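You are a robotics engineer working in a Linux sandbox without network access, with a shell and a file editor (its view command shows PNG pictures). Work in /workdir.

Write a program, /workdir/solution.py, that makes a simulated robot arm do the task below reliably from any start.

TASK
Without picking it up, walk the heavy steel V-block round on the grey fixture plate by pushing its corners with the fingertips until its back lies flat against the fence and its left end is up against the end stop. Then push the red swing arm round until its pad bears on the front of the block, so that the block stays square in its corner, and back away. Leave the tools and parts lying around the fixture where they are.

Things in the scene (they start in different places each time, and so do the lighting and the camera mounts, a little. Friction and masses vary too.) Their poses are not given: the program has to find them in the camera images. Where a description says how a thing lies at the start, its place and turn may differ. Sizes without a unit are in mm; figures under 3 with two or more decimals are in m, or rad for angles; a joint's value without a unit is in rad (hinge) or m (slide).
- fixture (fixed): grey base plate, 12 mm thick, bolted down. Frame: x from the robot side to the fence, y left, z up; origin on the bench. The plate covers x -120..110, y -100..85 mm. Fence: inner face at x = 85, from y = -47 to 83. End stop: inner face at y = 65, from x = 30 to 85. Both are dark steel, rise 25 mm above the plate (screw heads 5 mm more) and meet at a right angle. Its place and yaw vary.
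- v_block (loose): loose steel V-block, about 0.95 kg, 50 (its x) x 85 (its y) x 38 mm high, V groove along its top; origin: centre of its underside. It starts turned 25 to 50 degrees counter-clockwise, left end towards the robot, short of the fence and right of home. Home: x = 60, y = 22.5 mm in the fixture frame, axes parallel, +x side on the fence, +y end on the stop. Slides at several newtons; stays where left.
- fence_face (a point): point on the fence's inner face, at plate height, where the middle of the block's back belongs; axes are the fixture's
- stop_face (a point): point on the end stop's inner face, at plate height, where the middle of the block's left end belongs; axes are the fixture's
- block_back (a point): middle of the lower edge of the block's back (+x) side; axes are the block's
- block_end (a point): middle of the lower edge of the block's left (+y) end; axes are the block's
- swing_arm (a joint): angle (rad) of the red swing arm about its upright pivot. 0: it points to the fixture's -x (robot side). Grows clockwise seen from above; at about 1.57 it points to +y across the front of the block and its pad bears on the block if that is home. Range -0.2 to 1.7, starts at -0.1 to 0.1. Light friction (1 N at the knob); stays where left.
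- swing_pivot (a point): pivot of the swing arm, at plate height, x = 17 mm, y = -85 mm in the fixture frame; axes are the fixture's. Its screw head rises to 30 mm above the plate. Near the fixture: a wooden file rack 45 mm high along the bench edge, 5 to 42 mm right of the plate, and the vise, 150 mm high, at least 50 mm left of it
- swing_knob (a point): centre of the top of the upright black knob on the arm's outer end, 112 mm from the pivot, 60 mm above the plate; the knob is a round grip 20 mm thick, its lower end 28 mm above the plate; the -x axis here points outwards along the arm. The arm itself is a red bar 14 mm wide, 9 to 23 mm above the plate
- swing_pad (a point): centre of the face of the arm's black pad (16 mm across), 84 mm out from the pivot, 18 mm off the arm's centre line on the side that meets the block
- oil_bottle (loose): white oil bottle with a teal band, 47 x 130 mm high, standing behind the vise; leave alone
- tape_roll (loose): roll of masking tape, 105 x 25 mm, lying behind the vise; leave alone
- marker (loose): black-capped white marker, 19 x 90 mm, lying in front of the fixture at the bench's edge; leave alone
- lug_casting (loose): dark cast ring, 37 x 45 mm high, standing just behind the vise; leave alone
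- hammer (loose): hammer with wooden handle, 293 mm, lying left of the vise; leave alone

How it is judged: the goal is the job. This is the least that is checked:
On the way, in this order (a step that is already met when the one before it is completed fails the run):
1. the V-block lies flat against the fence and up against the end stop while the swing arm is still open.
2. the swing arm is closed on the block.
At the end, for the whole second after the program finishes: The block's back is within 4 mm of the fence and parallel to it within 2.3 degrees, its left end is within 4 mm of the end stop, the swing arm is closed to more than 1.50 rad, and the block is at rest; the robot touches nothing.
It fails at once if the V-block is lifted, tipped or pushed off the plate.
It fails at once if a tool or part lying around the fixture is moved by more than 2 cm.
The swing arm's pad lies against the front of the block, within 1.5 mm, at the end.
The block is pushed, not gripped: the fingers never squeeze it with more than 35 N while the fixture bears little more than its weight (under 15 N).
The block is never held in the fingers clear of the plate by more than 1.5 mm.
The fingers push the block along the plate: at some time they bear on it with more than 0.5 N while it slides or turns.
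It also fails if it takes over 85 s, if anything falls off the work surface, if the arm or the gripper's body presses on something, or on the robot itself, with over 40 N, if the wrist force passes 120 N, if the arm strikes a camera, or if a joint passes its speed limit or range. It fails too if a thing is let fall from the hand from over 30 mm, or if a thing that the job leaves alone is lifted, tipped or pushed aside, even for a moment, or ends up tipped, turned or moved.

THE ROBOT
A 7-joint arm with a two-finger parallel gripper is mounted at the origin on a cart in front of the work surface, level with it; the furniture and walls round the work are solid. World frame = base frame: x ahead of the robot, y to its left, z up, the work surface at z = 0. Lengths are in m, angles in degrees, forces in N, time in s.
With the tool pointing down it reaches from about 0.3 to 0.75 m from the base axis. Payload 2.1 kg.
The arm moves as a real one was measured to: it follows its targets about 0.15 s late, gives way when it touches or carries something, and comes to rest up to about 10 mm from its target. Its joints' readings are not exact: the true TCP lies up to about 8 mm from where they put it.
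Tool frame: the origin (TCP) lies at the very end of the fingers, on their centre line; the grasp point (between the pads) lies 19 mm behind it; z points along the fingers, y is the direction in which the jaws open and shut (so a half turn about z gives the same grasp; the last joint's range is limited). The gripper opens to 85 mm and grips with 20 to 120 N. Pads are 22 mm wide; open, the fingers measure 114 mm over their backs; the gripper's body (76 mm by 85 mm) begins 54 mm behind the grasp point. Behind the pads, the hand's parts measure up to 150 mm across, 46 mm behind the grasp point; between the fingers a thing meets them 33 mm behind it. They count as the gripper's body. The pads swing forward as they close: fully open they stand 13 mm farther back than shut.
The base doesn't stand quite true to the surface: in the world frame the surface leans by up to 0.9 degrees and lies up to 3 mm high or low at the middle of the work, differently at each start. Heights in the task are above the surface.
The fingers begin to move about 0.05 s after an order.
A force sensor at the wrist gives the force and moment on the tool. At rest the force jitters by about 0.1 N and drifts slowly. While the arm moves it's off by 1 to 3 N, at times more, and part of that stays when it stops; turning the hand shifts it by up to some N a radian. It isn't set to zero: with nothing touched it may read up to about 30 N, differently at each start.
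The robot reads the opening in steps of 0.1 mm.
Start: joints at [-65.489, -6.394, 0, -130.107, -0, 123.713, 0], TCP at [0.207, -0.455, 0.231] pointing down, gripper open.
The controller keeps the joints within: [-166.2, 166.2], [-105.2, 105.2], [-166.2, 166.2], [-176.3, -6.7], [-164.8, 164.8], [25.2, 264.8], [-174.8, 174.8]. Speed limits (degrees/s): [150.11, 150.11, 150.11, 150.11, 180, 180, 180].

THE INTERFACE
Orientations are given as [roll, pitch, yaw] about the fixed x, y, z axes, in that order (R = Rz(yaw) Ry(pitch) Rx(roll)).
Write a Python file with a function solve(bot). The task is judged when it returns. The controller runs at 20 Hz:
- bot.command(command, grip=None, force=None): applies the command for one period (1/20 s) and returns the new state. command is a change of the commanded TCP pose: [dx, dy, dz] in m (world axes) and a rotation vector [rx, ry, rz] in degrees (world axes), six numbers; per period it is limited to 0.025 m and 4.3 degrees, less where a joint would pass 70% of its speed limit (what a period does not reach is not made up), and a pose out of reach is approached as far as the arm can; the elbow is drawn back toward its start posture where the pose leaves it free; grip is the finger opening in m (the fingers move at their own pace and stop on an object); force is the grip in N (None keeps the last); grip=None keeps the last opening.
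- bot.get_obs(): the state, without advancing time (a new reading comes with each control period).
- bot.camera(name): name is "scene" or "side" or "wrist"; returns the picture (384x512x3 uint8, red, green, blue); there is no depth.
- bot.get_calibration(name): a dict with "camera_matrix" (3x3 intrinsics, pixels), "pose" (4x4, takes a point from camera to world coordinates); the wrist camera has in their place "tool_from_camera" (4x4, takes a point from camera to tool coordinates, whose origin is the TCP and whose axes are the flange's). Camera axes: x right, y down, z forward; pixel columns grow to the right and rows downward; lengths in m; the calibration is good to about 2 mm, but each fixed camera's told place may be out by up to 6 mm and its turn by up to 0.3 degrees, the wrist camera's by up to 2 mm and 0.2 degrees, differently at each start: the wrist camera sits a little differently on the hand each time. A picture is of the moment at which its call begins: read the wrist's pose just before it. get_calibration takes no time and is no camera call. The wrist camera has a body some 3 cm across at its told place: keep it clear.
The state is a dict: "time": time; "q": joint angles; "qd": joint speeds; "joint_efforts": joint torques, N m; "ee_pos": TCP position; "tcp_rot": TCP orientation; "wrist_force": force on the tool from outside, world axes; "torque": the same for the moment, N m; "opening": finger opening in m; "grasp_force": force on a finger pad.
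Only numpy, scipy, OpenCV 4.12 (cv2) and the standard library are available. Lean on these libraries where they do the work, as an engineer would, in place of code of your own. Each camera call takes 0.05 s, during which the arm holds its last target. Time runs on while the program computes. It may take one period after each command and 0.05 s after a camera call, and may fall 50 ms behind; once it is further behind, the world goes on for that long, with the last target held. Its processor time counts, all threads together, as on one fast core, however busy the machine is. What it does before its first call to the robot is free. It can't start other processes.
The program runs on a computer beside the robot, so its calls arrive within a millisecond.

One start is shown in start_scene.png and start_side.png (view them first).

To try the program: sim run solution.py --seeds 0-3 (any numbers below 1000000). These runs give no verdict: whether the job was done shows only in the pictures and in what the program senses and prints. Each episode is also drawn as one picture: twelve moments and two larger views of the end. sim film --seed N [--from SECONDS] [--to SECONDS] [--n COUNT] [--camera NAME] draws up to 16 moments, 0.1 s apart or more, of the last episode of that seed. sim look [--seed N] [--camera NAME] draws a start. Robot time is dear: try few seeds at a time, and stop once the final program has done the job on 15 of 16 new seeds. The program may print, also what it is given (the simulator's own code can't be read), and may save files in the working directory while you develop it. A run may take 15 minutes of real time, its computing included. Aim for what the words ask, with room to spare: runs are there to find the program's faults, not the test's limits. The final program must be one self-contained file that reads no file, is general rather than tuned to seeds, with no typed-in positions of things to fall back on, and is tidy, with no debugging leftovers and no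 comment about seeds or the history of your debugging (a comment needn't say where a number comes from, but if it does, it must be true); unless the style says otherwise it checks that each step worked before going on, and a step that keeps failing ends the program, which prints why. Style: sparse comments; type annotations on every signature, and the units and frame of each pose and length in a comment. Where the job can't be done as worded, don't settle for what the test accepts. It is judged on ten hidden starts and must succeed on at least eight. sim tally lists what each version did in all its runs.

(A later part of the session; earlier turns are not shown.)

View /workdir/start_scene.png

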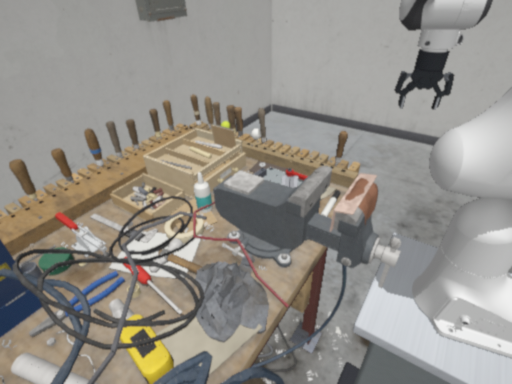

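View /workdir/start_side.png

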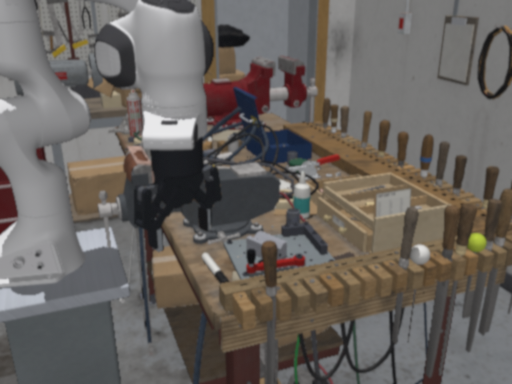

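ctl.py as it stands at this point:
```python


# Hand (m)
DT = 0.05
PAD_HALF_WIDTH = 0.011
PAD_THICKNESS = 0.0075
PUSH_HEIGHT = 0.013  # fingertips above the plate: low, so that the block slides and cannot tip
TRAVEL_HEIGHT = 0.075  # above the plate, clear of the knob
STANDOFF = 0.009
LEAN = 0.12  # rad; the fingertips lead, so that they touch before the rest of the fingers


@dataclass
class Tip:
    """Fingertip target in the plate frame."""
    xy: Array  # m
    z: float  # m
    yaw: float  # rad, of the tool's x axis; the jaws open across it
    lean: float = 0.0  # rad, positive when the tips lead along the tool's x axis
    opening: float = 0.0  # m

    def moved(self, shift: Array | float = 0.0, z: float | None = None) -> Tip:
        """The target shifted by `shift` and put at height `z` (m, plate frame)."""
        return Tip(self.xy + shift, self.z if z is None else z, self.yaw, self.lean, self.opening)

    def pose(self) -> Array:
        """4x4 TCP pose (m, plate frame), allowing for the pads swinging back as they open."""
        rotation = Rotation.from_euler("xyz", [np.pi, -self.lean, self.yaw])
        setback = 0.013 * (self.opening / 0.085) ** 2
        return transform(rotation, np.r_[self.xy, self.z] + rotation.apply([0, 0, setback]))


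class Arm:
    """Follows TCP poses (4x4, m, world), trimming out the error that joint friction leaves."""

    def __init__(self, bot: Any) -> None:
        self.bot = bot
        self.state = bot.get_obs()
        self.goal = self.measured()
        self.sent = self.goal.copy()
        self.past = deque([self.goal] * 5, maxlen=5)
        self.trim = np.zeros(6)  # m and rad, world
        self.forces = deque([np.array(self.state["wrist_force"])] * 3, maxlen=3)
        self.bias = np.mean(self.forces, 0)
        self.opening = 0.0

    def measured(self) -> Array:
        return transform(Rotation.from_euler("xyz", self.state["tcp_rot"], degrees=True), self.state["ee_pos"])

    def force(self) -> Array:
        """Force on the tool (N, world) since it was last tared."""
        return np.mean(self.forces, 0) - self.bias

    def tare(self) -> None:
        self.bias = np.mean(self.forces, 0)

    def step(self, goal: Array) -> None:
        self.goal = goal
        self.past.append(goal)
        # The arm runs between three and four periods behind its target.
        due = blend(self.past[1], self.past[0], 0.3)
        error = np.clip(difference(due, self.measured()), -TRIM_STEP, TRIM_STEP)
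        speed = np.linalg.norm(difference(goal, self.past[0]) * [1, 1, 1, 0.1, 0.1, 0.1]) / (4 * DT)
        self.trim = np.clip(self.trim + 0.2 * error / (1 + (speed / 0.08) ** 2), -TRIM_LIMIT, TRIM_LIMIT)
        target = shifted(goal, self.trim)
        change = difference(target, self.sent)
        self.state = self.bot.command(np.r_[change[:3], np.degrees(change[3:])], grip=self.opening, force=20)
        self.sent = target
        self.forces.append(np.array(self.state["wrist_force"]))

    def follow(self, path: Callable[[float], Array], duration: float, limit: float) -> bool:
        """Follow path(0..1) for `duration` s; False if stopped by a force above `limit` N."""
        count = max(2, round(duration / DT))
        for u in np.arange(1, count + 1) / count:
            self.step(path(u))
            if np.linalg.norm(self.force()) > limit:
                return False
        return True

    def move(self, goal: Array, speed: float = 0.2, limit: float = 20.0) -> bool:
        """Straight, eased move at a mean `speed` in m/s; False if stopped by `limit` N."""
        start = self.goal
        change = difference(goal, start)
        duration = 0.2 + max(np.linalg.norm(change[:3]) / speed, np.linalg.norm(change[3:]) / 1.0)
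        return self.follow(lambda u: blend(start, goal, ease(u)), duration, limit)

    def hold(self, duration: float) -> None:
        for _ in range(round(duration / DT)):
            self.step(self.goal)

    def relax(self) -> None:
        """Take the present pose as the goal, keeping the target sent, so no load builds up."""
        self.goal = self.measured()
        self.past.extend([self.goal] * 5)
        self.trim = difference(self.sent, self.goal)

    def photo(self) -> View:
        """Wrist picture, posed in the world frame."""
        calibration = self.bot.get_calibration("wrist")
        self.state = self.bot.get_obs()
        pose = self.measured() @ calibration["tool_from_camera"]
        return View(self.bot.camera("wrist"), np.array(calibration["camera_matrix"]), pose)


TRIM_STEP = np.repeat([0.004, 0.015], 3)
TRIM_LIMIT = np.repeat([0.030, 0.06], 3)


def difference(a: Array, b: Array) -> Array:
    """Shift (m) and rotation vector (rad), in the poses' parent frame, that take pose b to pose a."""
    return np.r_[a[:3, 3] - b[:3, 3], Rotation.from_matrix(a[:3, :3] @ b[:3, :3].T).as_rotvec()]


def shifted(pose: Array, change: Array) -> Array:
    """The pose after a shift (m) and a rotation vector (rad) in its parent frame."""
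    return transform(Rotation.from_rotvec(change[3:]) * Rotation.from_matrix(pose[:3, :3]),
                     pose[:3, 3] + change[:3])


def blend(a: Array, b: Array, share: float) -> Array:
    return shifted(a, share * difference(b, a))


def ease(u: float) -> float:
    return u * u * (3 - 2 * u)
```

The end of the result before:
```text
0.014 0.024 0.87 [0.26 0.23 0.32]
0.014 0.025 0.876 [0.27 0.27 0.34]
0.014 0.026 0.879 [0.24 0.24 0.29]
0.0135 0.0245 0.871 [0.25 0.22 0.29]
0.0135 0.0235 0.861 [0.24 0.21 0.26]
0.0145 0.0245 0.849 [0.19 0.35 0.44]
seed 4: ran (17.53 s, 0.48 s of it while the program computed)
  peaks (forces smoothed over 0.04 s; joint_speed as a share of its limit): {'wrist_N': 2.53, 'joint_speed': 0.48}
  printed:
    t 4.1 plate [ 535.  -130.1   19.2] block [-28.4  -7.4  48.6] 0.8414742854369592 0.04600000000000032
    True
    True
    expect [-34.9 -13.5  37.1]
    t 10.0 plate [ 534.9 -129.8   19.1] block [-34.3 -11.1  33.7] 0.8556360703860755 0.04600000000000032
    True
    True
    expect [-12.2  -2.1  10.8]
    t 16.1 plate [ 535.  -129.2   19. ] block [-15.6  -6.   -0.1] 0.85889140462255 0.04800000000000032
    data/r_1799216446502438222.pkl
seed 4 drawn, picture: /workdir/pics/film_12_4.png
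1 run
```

```bash
cd /workdir; cat > plot.py <<'E'
import pickle,glob,sys,numpy as np,cv2
from scipy.spatial.transform import Rotation as R
f=sys.argv[1] if len(sys.argv)>1 else sorted(glob.glob('data/r_*'))[-1]
L=[l for l in pickle.load(open(f,'rb'))['log'] if l['plate'] is not None]
t=np.array([l['time'] for l in L])
def loc(l,p): return (p-l['plate'][:3,3])@l['plate'][:3,:3]*1e3
P=np.array([loc(l,l['ee_pos']) for l in L]);G=np.array([loc(l,l['goal'][:3,3]) for l in L])
Gd=np.array([np.interp(t-.165,t,G[:,i]) for i in range(3)]).T
F=np.array([(l['wrist_force']-l['bias'])@l['plate'][:3,:3] for l in L]);T=np.array([l['trim'][:3]@l['plate'][:3,:3]*1e3 for l in L])
E=np.array([(R.from_euler('xyz',l['tcp_rot'],degrees=True)*R.from_matrix(l['goal'][:3,:3]).inv()).as_rotvec(degrees=True) for l in L])
rows=[('pos',P,130,20),('err',P-Gd,8,2),('trim',T,30,10),('force',F,20,5),('rot',E,4,1)]
W,H=1900,260;im=np.full((H*len(rows),W,3),255,np.uint8)
for k,(n,Y,m,g) in enumerate(rows):
    X=(t-t[0])/(t[-1]-t[0])*(W-1)
    for s in range(int(t[0])+1,int(t[-1])+1):
        x=int((s-t[0])/(t[-1]-t[0])*(W-1));cv2.line(im,(x,k*H),(x,k*H+H),(230,)*3)
        if s%2==0:cv2.putText(im,str(s),(x,k*H+H-3),0,.4,(0,0,0))
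    for v in np.arange(-(m//g)*g,m+1,g):
        y=int(k*H+H/2-v/m*H/2);cv2.line(im,(0,y),(W,y),(150 if v==0 else 225,)*3);cv2.putText(im,str(v),(0,y),0,.35,(0,0,0))
    for i,c in enumerate([(0,0,255),(0,160,0),(255,0,0)]):
        cv2.polylines(im,[np.int32(np.c_[X,k*H+H/2-np.clip(Y[:,i]/m,-1,1)*H/2])],False,c,1,cv2.LINE_AA)
    cv2.putText(im,n,(40,k*H+20),0,.7,(0,0,0))
cv2.imwrite('pics/plot.png',im)
E
python3 plot.py
```

View /workdir/pics/plot.png

View /workdir/pics/film_12_4.png

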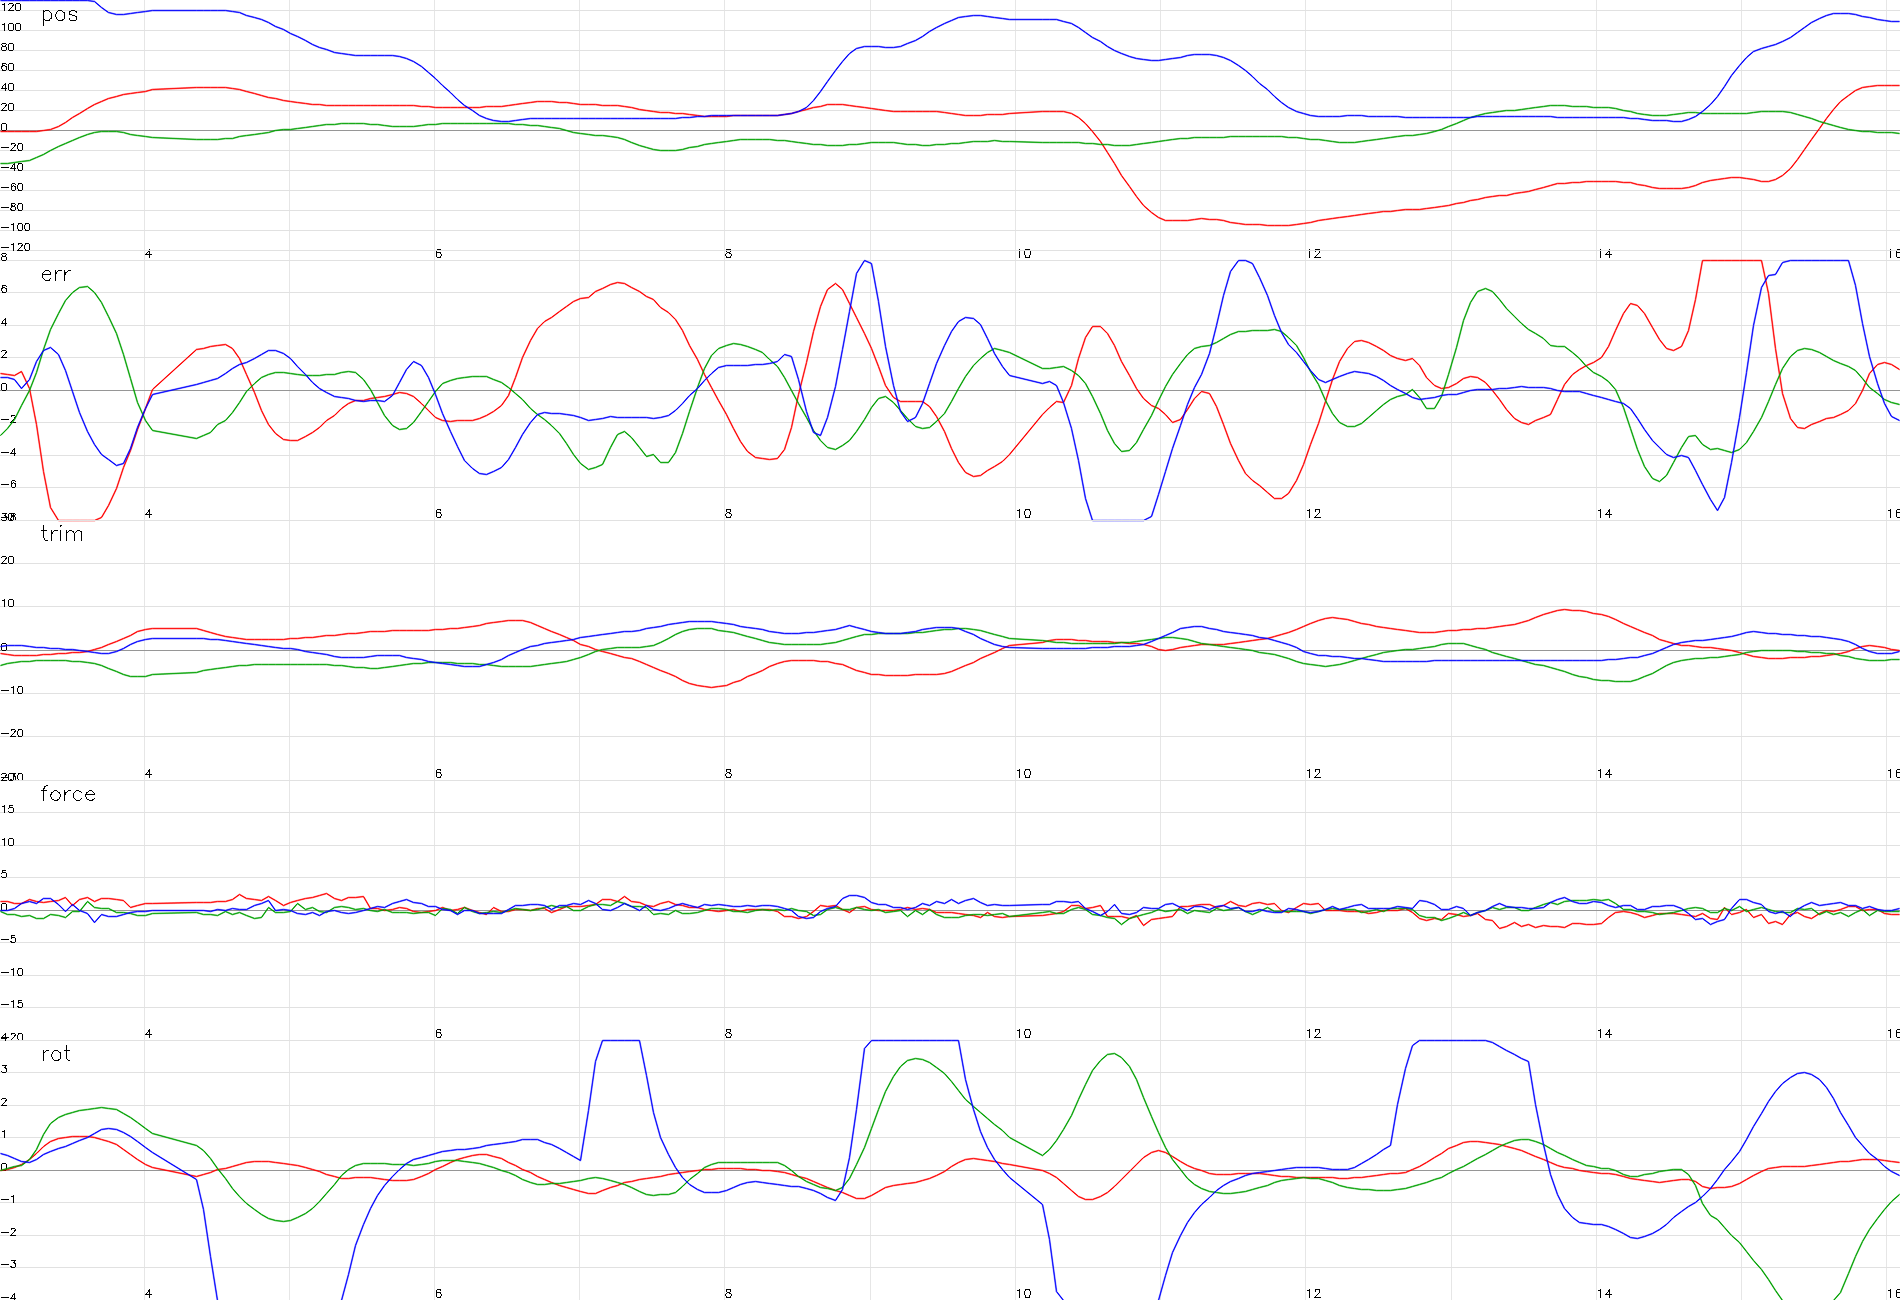

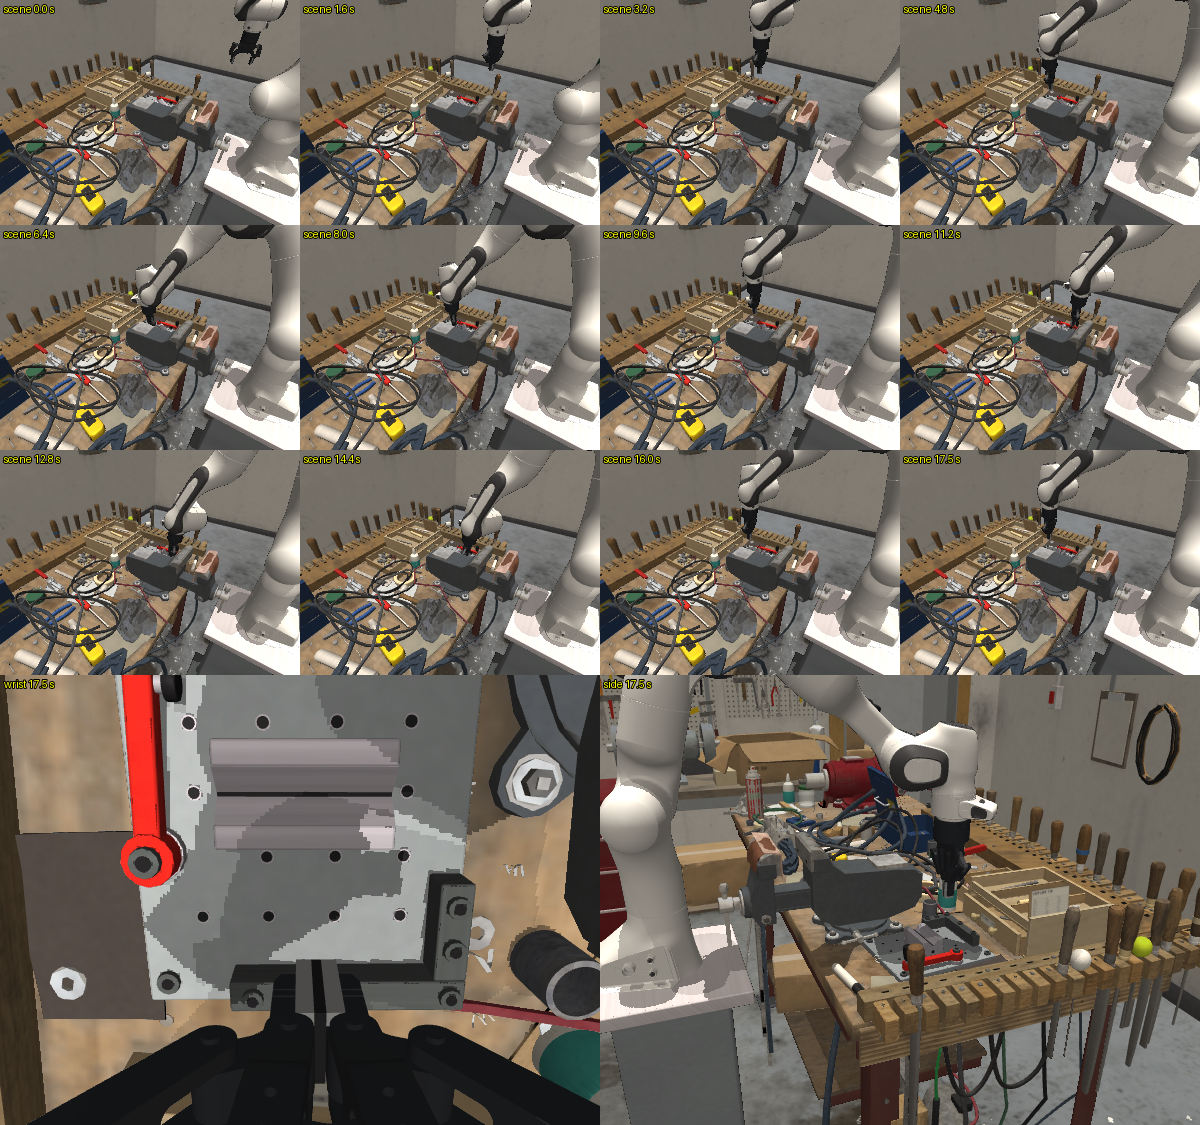

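```bash
cd /workdir; cat > ident.py <<'E'
import pickle,glob,numpy as np
from scipy.spatial.transform import Rotation as R
from scipy.optimize import least_squares
np.set_printoptions(precision=3,suppress=True,linewidth=200)
DH=[(0,.333,0),(0,0,-1),(0,.316,1),(.0825,0,1),(-.0825,.384,-1),(0,0,1),(.088,0,1)]
def fk(q,L):
    T=np.eye(4);o=[];z=[]
    for (a,d,al),t in zip(DH,q):
        ca,sa=1-abs(al),al;c,s=np.cos(t),np.sin(t)
        T=T@np.array([[c,-s,0,a],[s*ca,c*ca,-sa,-sa*d],[s*sa,c*sa,ca,ca*d],[0,0,0,1]]);o.append(T[:3,3]);z.append(T[:3,2])
    p=T[:3,3]+L*T[:3,2];z=np.array(z)
    return p,T[:3,:3],np.vstack([np.cross(z,p-np.array(o)).T,z.T])
def load(f):
    L=pickle.load(open(f,'rb'))['log']
    t=np.array([l['time'] for l in L]);q=np.radians([l['q'] for l in L]);qd=np.radians([l['qd'] for l in L])
    cp=np.array([l['cmd'] for l in L]);cr=[R.from_rotvec(l['trim'][3:])*R.from_matrix(l['goal'][:3,:3]) for l in L]
    return L,t,q,qd,cp,cr
if __name__=='__main__':
    L,t,q,qd,cp,cr=load(sorted(glob.glob('data/r_*'))[0])
    for k in (0,100,200):
        p,Rm,J=fk(q[k],0);print((L[k]['ee_pos']-p)@Rm,(R.from_matrix(Rm).inv()*R.from_euler('xyz',L[k]['tcp_rot'],degrees=True)).as_rotvec(degrees=True))
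    p,Rm,J=fk(q[0],0);TL=((L[0]['ee_pos']-p)@Rm)[2]
    A=[];b=[]
    for k in range(5,len(t)):
        J=fk(q[k],TL)[2];e=np.r_[cp[k]-L[k]['ee_pos'],(cr[k]*R.from_euler('xyz',L[k]['tcp_rot'],degrees=True).inv()).as_rotvec()]
        if k%3==0 and 60<k<230: print('%.2f'%t[k],np.degrees(np.linalg.pinv(J)@e-.15*qd[k]).round(2),np.degrees(qd[k]).round(1))
E
python3 ident.py
```

```text
[-0.   -0.    0.28] [ 0.  0. -0.]
[ 0.   -0.    0.28] [0. 0. 0.]
[ 0.   -0.    0.28] [0. 0. 0.]
3.36 [-0.36  2.21  0.61  1.57 -2.09  1.67  2.04] [10.8 18.5 -1.4  0.  -6.1 13.   6.3]
3.51 [-0.51  0.71  0.34  1.56 -1.77  0.08  1.55] [12.3 27.2 -2.6  4.7 -9.2 20.5 10.2]
3.66 [-0.58 -0.87  0.23  0.57 -1.43 -0.32  1.36] [10.3 22.2 -4.8  8.4 -6.8 12.8  7.1]
3.81 [-0.26 -0.73  0.28 -0.12 -1.6   0.53  1.84] [ 6.   6.3 -6.2  5.5 -2.1  3.1  2.7]
3.96 [ 0.07 -0.22  0.25 -0.5  -1.62  1.2   2.06] [ 4.3  0.1 -5.3  4.  -0.8  0.4  2.7]
4.36 [ 0.37 -0.54 -0.26 -0.75 -1.34  1.49  1.38] [ 0.6  0.1 -0.7 -0.  -0.1  0.2  0.4]
4.51 [-0.08 -0.5   0.26 -1.39 -1.63  1.91 -2.18] [ 1.7 -0.  -1.  -0.5 -1.6  0.4 -0.3]
4.66 [-0.57  0.15  0.61 -0.55 -1.95  1.61 -2.92] [  2.8  -0.    0.   -5.3  -5.4   1.5 -26.5]
4.81 [-0.71  0.81  0.83  0.33 -2.06  1.33 -2.78] [  3.2   1.5   0.   -6.  -10.    1.7 -43.5]
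4.96 [-0.78  0.6   0.89  0.31 -1.95  1.14 -2.35] [  3.9   5.6  -0.1  -3.  -13.1   2.2 -49.6]
5.11 [-0.73  0.17  0.75  0.06 -1.72  1.11 -1.6 ] [  3.9   6.9  -0.   -1.3 -13.3   2.5 -46.5]
5.26 [-0.58 -0.01  0.42 -0.05 -1.39  1.16 -0.47] [  3.1   5.1  -0.   -0.7  -9.7   2.  -35.8]
5.41 [-0.37  0.05  0.18 -0.06 -1.32  1.19  0.14] [  1.8   1.9  -1.    0.   -2.4   1.1 -18.8]
5.56 [-0.39  0.26  0.44 -0.12 -1.27  1.3  -0.04] [ 2.2  0.  -3.5  0.   0.   1.3 -9.6]
5.71 [-0.39  0.95  0.42 -0.38 -1.24  2.2   0.13] [ 3.1  0.7 -3.8 -0.2  0.   2.2 -5.5]
5.86 [-0.47  1.16  0.39 -0.01 -1.48  2.16  0.2 ] [ 4.6  6.9 -4.9 -3.  -0.   9.9 -0.7]
6.01 [-0.37  0.49  0.33  0.26 -1.77  1.47  0.55] [ 5.  13.9 -6.1 -2.  -0.  15.3  0.1]
6.16 [-0.1  -0.07  0.19  0.2  -1.89  0.9   0.93] [ 4.7 14.4 -6.3  0.1 -0.  14.9 -0. ]
6.31 [ 0.11 -0.33  0.03  0.39 -1.75  0.36  1.19] [ 4.6  9.1 -5.5  0.  -0.1 10.4  0.1]
6.46 [ 0.23  0.09 -0.12  0.47 -1.5   0.46  1.55] [ 4.6  0.6 -4.6  0.3 -0.1  2.3 -0. ]
6.61 [ 0.13 -0.12 -0.19 -0.22 -1.16  0.44  1.77] [ 4.5  0.  -4.   2.7 -0.   0.1  0. ]
6.76 [ 0.01 -0.59 -0.08 -0.54 -0.69  0.31  1.41] [ 2.8  0.  -4.1  0.  -0.  -0.   0.7]
6.91 [ 0.06 -1.03  0.11 -1.1  -0.16  0.19  1.13] [ 0.5 -0.  -3.5 -0.   0.   0.1  0.1]
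7.06 [ 0.04 -1.33 -0.   -1.21  0.83 -0.18  1.93] [ 0.1 -0.  -1.6 -0.4 -0.3 -0.1 -0.1]
7.21 [-0.15 -1.38 -0.08 -1.15  0.41 -0.85  2.42] [ 1.2 -0.2 -4.4  0.   8.5 -0.  11.6]
7.36 [ 0.22 -1.38  0.06 -0.95  0.34 -1.48  2.52] [-0.  -0.4 -6.9 -0.4  9.9 -0.  17.2]
7.51 [ 0.44 -1.45  0.32 -0.94  0.04 -1.68  1.21] [ 0.1 -0.5 -4.1 -0.2  5.8 -1.5 10.2]
7.66 [ 0.26 -1.46 -0.03 -1.03  0.26 -1.5   1.09] [ 1.9 -1.3 -0.4 -0.1  2.3 -5.   6. ]
7.81 [ 0.04 -1.04  0.06 -0.69  0.21 -0.99  0.89] [ 2.7 -2.2 -0.4 -0.9  1.3 -5.4  3.1]
7.96 [ 0.   -0.77  0.03 -0.29  0.23 -1.22  0.86] [ 2.4 -0.5  0.  -0.   0.5 -1.2  0.9]
8.11 [-0.1  -0.5   0.04  0.09  0.28 -1.26  0.66] [ 1.8  0.1 -0.4 -0.  -0.   0.   0. ]
8.26 [-0.05 -0.14  0.13  0.46  0.31 -1.13  0.35] [ 0.5  0.  -1.   0.1 -0.1  0.   0. ]
8.41 [-0.07 -1.42  0.3   0.26  0.52 -2.5  -0.12] [ 0.1 -0.  -0.7  2.3  0.1  0.  -0.1]
8.56 [-0.21 -2.8   0.47 -1.04  0.81 -3.1  -0.69] [  0.5  -8.3  -0.1   6.3   0.7 -12.2  -0.1]
8.71 [-0.48 -0.58  0.53 -1.19  0.77 -0.85 -1.1 ] [  1.5 -21.4   0.    4.    1.9 -24.1  -0.4]
8.86 [-0.48  0.92  0.35 -0.71  1.06  0.54 -0.21] [  0.9 -14.6   0.1   0.    2.3 -16.   -1.2]
9.01 [-0.2  -1.19  0.07 -0.82  1.03 -0.57  3.33] [-0.1 -0.6 -1.9 -2.4 10.   0.1  2.5]
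9.16 [ 0.16 -2.4  -0.03 -1.79  1.22  0.16  3.56] [ 0.  -2.3 -4.6 -1.  13.5  0.  28.8]
9.31 [ 0.43 -1.94 -0.24 -2.28  1.16  1.07  2.93] [ -0.  -10.6  -4.1  -3.9  13.8   0.1  42.6]
9.46 [ 0.41 -1.   -0.24 -1.98  0.88  2.03  1.73] [  0.4 -13.6  -2.8  -7.3  10.6  -0.1  42.4]
9.61 [ 0.23 -0.31 -0.07 -1.36  0.59  2.38  0.25] [ 0.6 -9.  -1.1 -7.1  5.1  2.4 27.6]
9.76 [ 0.08 -0.66 -0.07 -1.17  0.69  1.96  0.62] [ 0.7 -0.5 -0.  -3.9  0.7  6.8 11.5]
9.91 [ 0.08 -0.46 -0.04 -0.76  0.69  1.64  0.66] [ 0.  -0.1  0.  -3.5 -0.   7.4  5.7]
10.23 [-0.37 -1.08  0.16 -2.28  0.81  2.8  -1.14] [-0.  -0.1 -0.1 -0.4 -0.   1.6  0. ]
10.38 [-1.58 -3.97  0.84 -5.7   1.44  4.38 -5.08] [ -0.7  -2.2  -1.2 -14.8   0.2  14.4 -20.3]
10.53 [-1.15 -4.82  1.06 -5.64  0.86  4.45 -4.26] [ -9.9 -15.1  -0.  -41.3  10.7  29.7 -60.8]
10.68 [-0.37 -3.33  1.11 -3.45  0.15  3.48 -2.24] [-13.6 -25.1  -0.1 -51.6  22.2  33.1 -84.6]
10.83 [ 0.22 -1.36  0.68 -0.74 -0.31  1.91  0.15] [ -9.3 -23.9   0.  -42.9  25.7  25.7 -78.4]
10.98 [ 0.28 -0.53  0.36  0.12 -0.09  1.06  0.93] [ -1.8 -14.1   0.  -20.1  12.   12.6 -36.2]
11.13 [ 0.13 -0.64 -0.13 -0.92  1.06  1.53 -1.14] [-0.  -6.   2.1 -4.1  0.   4.  -7.5]
11.28 [ 0.05  0.33 -0.02 -0.93  1.48  2.4  -1.72] [-0.1  0.3  0.6 -1.  -0.   3.1 -4.5]
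11.43 [ 0.05  2.32  0.12  0.29  1.67  3.1  -1.73] [ 0.1  3.9  0.1 -5.   4.4  8.8 -7.5]
11.58 [-0.    1.83  0.22  0.64  1.56  2.43 -1.57] [ 0.  17.2  1.1 -1.5  9.  17.  -9.9]
11.73 [-0.15  0.8   0.21  1.02  1.57  1.05 -1.63] [-1.4 21.6  3.5  0.1  9.6 19.9 -9.2]
11.88 [-0.28  0.04  0.28  0.74  1.51  0.42 -1.58] [-2.9 16.9  3.9  4.4  6.1 11.9 -6.1]
12.03 [-0.34  0.28  0.47  0.33  1.76  0.88 -1.71] [-3.   7.5  2.2  6.2  0.8  1.  -1.7]
```

```bash
cd /workdir; cat > ident2.py <<'E'
from ident import *
Q0=np.radians([-65.489,-6.394,0,-130.107,0,123.713,0])
def ik(q,p,r,g):
    for it in range(3):
        pp,Rm,J=fk(q,TL);e=np.r_[p-pp,(r*R.from_matrix(Rm).inv()).as_rotvec()];Ji=np.linalg.pinv(J)
        q=q+Ji@e+(g*(np.eye(7)-Ji@J)@(Q0-q) if it==0 else 0)
    return q
TL=.28
def plant(st,u,P,dt):
    q,v=st;d,tau,m=P
    n=max(1,int(round(dt/.005)))
    for _ in range(n):
        h=dt/n;w=(v*m+h*(u-q));w=np.sign(w)*np.maximum(abs(w)-h*d,0);v=w/(m+h*tau);q=q+h*v
    return q,v
if __name__=='__main__':
    L,t,q,qd,cp,cr=load(sorted(glob.glob('data/r_*'))[0]);p,Rm,J=fk(q[0],0);print(((L[0]['ee_pos']-p)@Rm)[2]);TL=((L[0]['ee_pos']-p)@Rm)[2]
    for g in (.01,.02,.03,.05,.1):
        qc=[q[0]]
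        for k in range(len(t)): qc.append(ik(qc[-1],cp[k],cr[k],g))
        qc=np.array(qc[1:])
        def res(x):
            P=(x[:7]*.01,x[7:14]*.1,x[14:21]*.01);st=(q[0],qd[0]*0);o=[q[0]]
            for k in range(1,len(t)):
                st=plant(st,qc[k-1]+(qc[k]-qc[k-1])*x[21],P,min(t[k]-t[k-1],.3));o.append(st[0])
            return np.degrees(np.array(o)-q).ravel()
        f=least_squares(res,np.r_[np.ones(7),np.ones(7),np.ones(7)*.3,.5],bounds=(0.001,5),max_nfev=12)
        print(g,f.fun.reshape(-1,7).std(0),'\n',f.x)
E
time python3 ident2.py
```

```text
0.2804
0.01 [8.865 0.886 9.38  0.685 5.521 1.424 3.447] 
 [1.464 2.831 0.001 0.789 4.994 1.676 4.993 1.841 2.566 4.974 3.137 4.412 3.085 3.267 0.122 3.057 0.001 3.588 0.002 3.567 3.853 2.747]
0.02 [8.955 0.858 9.871 0.629 5.868 1.39  3.661] 
 [1.406 2.831 0.001 0.753 4.975 1.577 4.917 1.945 1.885 4.972 2.432 4.113 2.411 2.62  0.001 1.722 0.001 2.076 0.002 2.064 1.934 1.223]
0.03 [ 9.31   0.851 10.11   0.619  6.096  1.374  3.828] 
 [1.264 2.761 0.001 0.748 4.969 1.549 4.807 1.841 1.824 4.953 2.321 4.259 2.31  2.603 0.001 1.519 0.002 1.786 0.005 1.796 1.509 0.957]
0.05 [10.294  0.876 10.426  0.596  6.424  1.358  4.054] 
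 [1.227 3.476 0.001 0.723 4.998 1.465 5.    0.005 1.352 5.    2.13  4.887 2.16  2.465 0.129 1.256 0.001 1.575 0.001 1.579 1.094 0.477]
0.1 [10.228  0.886 10.546  0.618  6.763  1.36   4.332] 
 [1.437 3.764 0.001 0.754 5.    1.454 5.    1.272 1.506 5.    2.418 4.988 2.457 2.933 0.001 1.702 0.001 2.235 0.001 2.293 1.75  1.118]

real	1m9.769s
user	1m11.394s
sys	0m1.187s
```

```bash
cd /workdir; cat > t4.py <<'E'
import ident2
from ident2 import *
ident2.TL=.2804
L,t,q,qd,cp,cr=load(sorted(glob.glob('data/r_*'))[0])
print(np.degrees(q[::15,2]).round(1))
for g in (0,.002,.005,.01,.03):
    qc=[q[0]]
    for k in range(len(t)): qc.append(ik(qc[-1],cp[k],cr[k],g))
    print(g,np.degrees(np.array(qc)[::15,2]).round(1))
E
python3 t4.py
```

```text
[ 0.   4.4 13.2 16.8 14.  11.2  9.7  8.7  4.6  2.1 -0.1 -0.4 -2.1 -2.6 -2.5 -1.2  0.6 -1.1 -3.7 -2.9 -1.9]
0 [ 0.   5.5 16.6 23.5 23.9 23.4 25.9 26.9 23.7 23.4 23.  25.3 24.3 24.8 27.6 24.2 23.1 15.3 13.  18.7 17.4]
0.002 [ 0.   5.5 16.6 23.5 23.9 23.5 25.9 27.  23.7 23.4 23.  25.3 24.3 24.8 27.6 24.2 23.4 15.8 13.8 20.2 18.9]
0.005 [ 0.   5.5 16.5 23.6 24.  23.6 26.  27.  23.7 23.4 23.  25.3 24.3 24.8 27.5 24.2 23.8 16.6 14.9 22.1 20.8]
0.01 [ 0.   5.5 16.5 23.6 24.1 23.7 26.1 27.  23.7 23.4 22.9 25.3 24.3 24.8 27.4 24.3 24.5 17.7 16.4 24.6 23.1]
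0.03 [ 0.   5.5 16.5 23.8 24.4 23.9 26.1 26.9 23.5 23.2 22.8 25.1 24.3 25.  27.  24.6 26.9 21.  20.1 30.  26.6]
```

```bash
cd /workdir; sed -i 's/(g\*(np.eye(7)-Ji@J)@(Q0-q) if it==0 else 0)/((np.eye(7)-Ji@J)[:,2]*np.clip(-g[0]*q[2],-g[1],g[1]) if it==0 else 0)/' ident2.py
cat > t4.py <<'E'
import ident2
from ident2 import *
ident2.TL=.2804
L,t,q,qd,cp,cr=load(sorted(glob.glob('data/r_*'))[0])
def run(g):
    qc=[q[0]]
    for k in range(len(t)): qc.append(ik(qc[-1],cp[k],cr[k],g))
    return np.array(qc[1:])
f=least_squares(lambda g:np.degrees(run(g)[:-3,2]-q[3:,2]),[.1,.012],x_scale=[.1,.01],max_nfev=12);print(f.x,f.fun.std());qc=run(f.x)
print(np.degrees(q[3::15,2]).round(1));print(np.degrees(qc[::15,2]).round(1))
def res(x):
    P=(x[:7]*.01,x[7:14]*.1,x[14:21]*.01);st=(q[0],qd[0]*0);o=[q[0]]
    for k in range(1,len(t)):
        st=plant(st,qc[k-1]+(qc[k]-qc[k-1])*x[21],P,min(t[k]-t[k-1],.3));o.append(st[0])
    return np.degrees(np.array(o)-q).ravel()
f=least_squares(res,np.r_[np.ones(7),np.ones(7),np.ones(7)*.3,.5],bounds=(0.001,5),max_nfev=15)
print(f.fun.reshape(-1,7).std(0),'\n',f.x)
E
python3 t4.py
```

```text
[0.086 0.008] 1.2945013329905424
[ 0.   6.1 14.6 16.8 13.7  9.9  9.7  8.1  4.   1.2 -0.1 -0.4 -2.5 -2.6 -2.2 -0.8  0.8 -2.3 -3.7 -2.9 -1.9]
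[ 0.   5.  12.9 15.9 13.  10.   9.8  8.   4.1  1.7  0.8  1.  -1.4 -0.3  0.2  1.   0.1 -5.  -3.8 -2.8 -1.8]
[0.865 0.41  1.249 0.515 0.476 0.504 0.484] 
 [0.157 1.673 0.843 1.115 1.616 2.13  2.123 2.205 1.509 0.435 1.799 1.486 1.65  1.602 0.001 1.783 0.005 1.207 0.264 1.154 0.85  0.001]
```

```bash
cd /workdir; cat > t4.py <<'E'
from ident2 import *
def ikp(q,p,r,q3):
    q=q.copy();q[2]=q3;I=[0,1,3,4,5,6]
    for it in range(3):
        pp,Rm,J=fk(q,.2804);e=np.r_[p-pp,(r*R.from_matrix(Rm).inv()).as_rotvec()];q[I]+=np.linalg.solve(J[:,I],e)
    return q
L,t,q,qd,cp,cr=load(sorted(glob.glob('data/r_*'))[0])
n=len(t)
for d3 in (0.004,.008):
  q3=np.array([q[min(k+3,n-1),2]+d3*np.tanh(qd[min(k+2,n-1),2]/.005) for k in range(n)])
  qc=np.array([ikp(q[k],cp[k],cr[k],q3[k]) for k in range(n)])
  def res(x):
    P=(x[:7]*.01,x[7:14]*.1,x[14:21]*.01);st=(q[0],qd[0]*0);o=[q[0]]
    for k in range(1,len(t)):
        st=plant(st,qc[k-1]+(qc[k]-qc[k-1])*x[21],P,min(t[k]-t[k-1],.3));o.append(st[0])
    return np.degrees(np.array(o)-q).ravel()
  f=least_squares(res,np.r_[np.ones(7),np.ones(7),np.ones(7)*.3,.5],bounds=(-1,5),max_nfev=15)
  print(f.fun.reshape(-1,7).std(0),'\n',f.x)
E
python3 t4.py
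```

```text
[0.206 0.394 0.033 0.508 0.427 0.496 0.611] 
 [ 0.549  1.587  0.363  1.093  2.204  2.121  2.087  0.583  1.393  1.098  1.623  1.431  1.459  1.5    0.495  1.453  0.636  0.847 -0.018  0.873  0.441 -0.426]
[0.301 0.393 0.026 0.507 0.365 0.491 0.589] 
 [ 1.018  1.567  0.807  1.102  2.187  2.118  2.056  0.296  1.34   0.981  1.555  1.483  1.394  1.427  0.204  1.32   0.404  0.693 -0.04   0.749  0.317 -0.583]
scipy/optimize/_lsq/trf.py:353: RuntimeWarning: overflow encountered in dot
  cost_new = 0.5 * np.dot(f_new, f_new)
/workdir/ident2.py:13: RuntimeWarning: overflow encountered in divide
  h=dt/n;w=(v*m+h*(u-q));w=np.sign(w)*np.maximum(abs(w)-h*d,0);v=w/(m+h*tau);q=q+h*v
/workdir/ident2.py:13: RuntimeWarning: invalid value encountered in add
  h=dt/n;w=(v*m+h*(u-q));w=np.sign(w)*np.maximum(abs(w)-h*d,0);v=w/(m+h*tau);q=q+h*v
```

```bash
cd /workdir; python3 - <<'E'
s=open('ctl.py').read()
a=s.index("    def step(self, goal");b=s.index("        change = difference(target, self.sent)")
s=s[:a]+'''    def step(self, goal: Array) -> None:
        motion = difference(goal, self.goal)
        self.goal = goal
        self.past.append(goal)
        # The arm runs between three and four periods behind its target.
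        due = blend(self.past[1], self.past[0], 0.3)
        error = np.clip(difference(due, self.measured()), -TRIM_STEP, TRIM_STEP)
        speed = np.linalg.norm(difference(goal, self.past[0]) * [1, 1, 1, 0.1, 0.1, 0.1]) / (4 * DT)
        error /= 1 + (speed / 0.08) ** 2
        self.trim = np.clip(self.trim + KI * error, -TRIM_LIMIT, TRIM_LIMIT)
        # Each joint sticks until its target leads it, so lead it the way it has to turn.
        jacobian = arm_jacobian(np.radians(self.state["q"]), self.state["ee_pos"])
        wanted = np.linalg.solve(jacobian, motion + KE * error)
        self.lead = np.clip(self.lead + np.clip(KL * wanted, -RL*STICTION, RL*STICTION), -STICTION, STICTION)
        target = shifted(goal, self.trim + jacobian @ self.lead)
'''+s[b:]
s=s.replace("        self.forces = deque","        self.lead = np.zeros(6)  # rad, per joint\n        self.forces = deque",1)
s+='''

KI,KE,KL,RL=0.08,0.1,8,1.
STICTION = np.radians([0.45, 0.6, 0.5, 1.0, 1.0, 1.0])
LINKS = [(0, 0.333, 0), (0, 0, -1), (0, 0.316, 1), (0.0825, 0, 1), (-0.0825, 0.384, -1), (0, 0, 1), (0.088, 0, 1)]


def arm_jacobian(joints: Array, tcp: Array) -> Array:
    """TCP motion (m, rad; world) per rad of each joint but the third, which the controller holds."""
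    frame, columns = np.eye(4), []
    for (a, d, twist), angle in zip(LINKS, joints):
        tilt = Rotation.from_euler("x", twist * np.pi / 2)
        frame = frame @ transform(tilt * Rotation.from_euler("z", angle), tilt.apply([a, 0, d]))
        columns.append(np.r_[np.cross(frame[:3, 2], tcp - frame[:3, 3]), frame[:3, 2]])
    return np.delete(columns, 2, 0).T
'''
open('ctl.py','w').write(s)
E
cat > t5.py <<'E'
import ident2,sys,types
from ident2 import *
ident2.TL=.2804
M=types.ModuleType('M');sys.modules['M']=M;exec(open('vis.py').read()+open('ctl.py').read(),M.__dict__)
L,t,q,qd,cp,cr=load(sorted(glob.glob('data/r_*'))[0])
class Bot:
    def __init__(s,sc):
        s.st=(q[0].copy(),q[0]*0);s.qc=q[0].copy();s.p,Rm,_=fk(q[0],.2804);s.r=R.from_matrix(Rm)
        s.P=(sc*np.array([.6,1.4,.6,1.1,2.1,2.1,2.1])*.01,np.ones(7)*.135,np.array([.8,1.2,.8,.8,.2,.7,.3])*.01)
    def get_obs(s):
        p,Rm,_=fk(s.st[0],.2804);return dict(q=np.degrees(s.st[0]),ee_pos=p,tcp_rot=R.from_matrix(Rm).as_euler('xyz',degrees=True),wrist_force=np.zeros(3))
    def command(s,c,**k):
        s.p=s.p+c[:3];s.r=R.from_rotvec(c[3:],degrees=True)*s.r;old=s.qc;s.qc=ik(s.qc,s.p,s.r,[.086,.008]);s.st=plant(s.st,old,s.P,.05);return s.get_obs()
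G=np.array([l['goal'][:3,3] for l in L]);tt=np.arange(len(G))*.05
Gd=np.array([np.interp(tt-.165,tt,G[:,i]) for i in range(3)]).T
low=Gd[:,2]<.07
print('real',((np.array([l['ee_pos'] for l in L])-Gd)[low]*1e3).std(0))
for par in [(.2,0,0,1),(.08,.1,8,1),(.08,.2,8,1),(.08,.05,8,1),(.04,.1,8,1),(.15,.1,8,1),(.08,.1,4,1),(.08,.1,20,2),(.04,.2,20,2),(.1,0,20,2)]:
  r=[]
  for sc in (.7,1):
    M.KI,M.KE,M.KL,M.RL=par;a=M.Arm(Bot(sc));P=[]
    for l in L: a.step(l['goal']);P.append(a.state['ee_pos'])
    e=(np.array(P)-Gd)[low]*1e3;r+=[e.std(0).round(1),abs(e).max(0).round(1)]
  print(par,*r)
E
python3 t5.py
```

```text
real [3.996 2.744 2.47 ]
(0.2, 0, 0, 1) [2.2 1.1 3.5] [5.5 2.5 8. ] [3.6 1.7 4.2] [ 7.9  5.1 10.2]
(0.08, 0.1, 8, 1) [1.4 2.6 1.5] [3.5 6.  4.7] [1.3 2.7 1.9] [3.2 6.6 5.6]
(0.08, 0.2, 8, 1) [1.2 2.5 1.3] [3.2 5.7 3.9] [1.3 2.7 1.7] [3.9 6.2 6.1]
(0.08, 0.05, 8, 1) [1.5 2.8 1.8] [3.8 6.4 5. ] [1.4 3.  1.9] [3.1 6.8 5.4]
(0.04, 0.1, 8, 1) [1.3 2.7 1.2] [3.4 5.5 3.4] [1.1 2.8 1.6] [3.2 5.7 5.8]
(0.15, 0.1, 8, 1) [1.6 2.6 1.9] [4.4 6.6 6.1] [1.5 2.5 2.4] [4.3 6.7 6.7]
(0.08, 0.1, 4, 1) [1.6 2.7 1.9] [4.5 6.4 5.5] [1.5 2.8 1.9] [4.  6.6 5.8]
(0.08, 0.1, 20, 2) [1.2 2.5 1.3] [3.3 6.  3.6] [1.3 2.9 1.9] [3.7 6.5 5.4]
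(0.04, 0.2, 20, 2) [1.1 2.4 0.9] [3.2 5.1 3.3] [1.1 2.5 1.6] [3.5 5.4 6. ]
(0.1, 0, 20, 2) [1.7 3.3 2.1] [4.  7.5 4.9] [1.6 3.3 2.2] [3.6 7.6 5. ]
```

```bash
cd /workdir; python3 - <<'E'
s=open('ctl.py').read()
s=s.replace('''        wanted = np.linalg.solve(jacobian, motion + KE * error)
''','''        inverse = np.linalg.pinv(jacobian)
        elbow_return = (np.eye(7) - inverse @ jacobian)[2] * np.clip(-0.086 * joints[2], -0.008, 0.008)
        wanted = inverse @ (motion + KE * error) + elbow_return
''').replace('''        jacobian = arm_jacobian(np.radians(self.state["q"]), self.state["ee_pos"])''','''        joints = np.radians(self.state["q"])
        jacobian = arm_jacobian(joints, self.state["ee_pos"])''').replace("self.lead = np.zeros(6)","self.lead = np.zeros(7)").replace("[0.45, 0.6, 0.5,","[0.3, 0.6, 0.3, 0.5,").replace("np.delete(columns, 2, 0).T","np.transpose(columns)").replace(" of each joint but the third, which the controller holds."," of each joint.").replace("KI,KE,KL,RL=0.08,0.1,8,1.","KI,KE,KL,RL=0.05,0.2,12,1.")
open('ctl.py','w').write(s)
E
python3 t5.py;cat vis.py ctl.py exp.py rec.py > dev.py; sim run dev.py --seeds 4; python3 plot.py
```

View /workdir/pics/plot.png

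```text
real [3.996 2.744 2.47 ]
(0.2, 0, 0, 1) [2.2 1.1 3.5] [5.5 2.5 8. ] [3.6 1.7 4.2] [ 7.9  5.1 10.2]
(0.08, 0.1, 8, 1) [1.2 0.9 1.5] [3.6 3.1 4.6] [1.3 0.9 1.9] [3.4 3.6 5.6]
(0.08, 0.2, 8, 1) [1.  0.9 1.3] [3.  2.9 3.9] [1.2 0.9 1.7] [3.5 3.4 6.1]
(0.08, 0.05, 8, 1) [1.3 1.  1.8] [4.1 3.7 5. ] [1.4 0.9 1.9] [3.9 3.7 5.4]
(0.04, 0.1, 8, 1) [1.  0.9 1.3] [2.7 3.4 3.3] [1.2 0.8 1.6] [3.3 3.4 5.8]
(0.15, 0.1, 8, 1) [1.5 1.1 1.8] [5.1 3.1 6.2] [1.5 0.9 2.3] [4.7 3.  6.7]
(0.08, 0.1, 4, 1) [1.5 1.1 2. ] [4.9 2.8 5.7] [1.5 0.8 1.9] [5.2 3.4 5.9]
(0.08, 0.1, 20, 2) [1.1 0.9 1.2] [3.  3.3 3.5] [1.3 0.8 1.9] [3.4 3.8 5.5]
(0.04, 0.2, 20, 2) [0.9 0.8 0.9] [2.8 3.  3.3] [1.1 0.8 1.6] [3.5 3.7 6. ]
(0.1, 0, 20, 2) [1.6 1.  2. ] [4.1 4.4 4.8] [1.5 0.8 2.2] [3.7 3.  4.7]
seed 4: ran (17.87 s, 0.82 s of it while the program computed)
  peaks (forces smoothed over 0.04 s; joint_speed as a share of its limit): {'wrist_N': 2.62, 'joint_speed': 0.44}
  printed:
    t 4.2 plate [ 535.  -129.9   19.2] block [-28.4  -7.4  48.7] 0.809000742179032 0.04800000000000032
    True
    True
    expect [-35.  -13.5  37.3]
    t 10.3 plate [ 535.  -129.7   19. ] block [-33.6 -12.7  30.7] 0.8931516651208081 0.04600000000000032
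    True
    True
    expect [-11.1  -4.8   7.8]
    t 16.4 plate [ 535.  -129.2   19.1] block [-15.8  -9.3  -1.2] 0.8422822466281082 0.04800000000000032
    data/r_1799216884684884922.pkl
seed 4 drawn, picture: /workdir/pics/film_13_4.png
1 run
```

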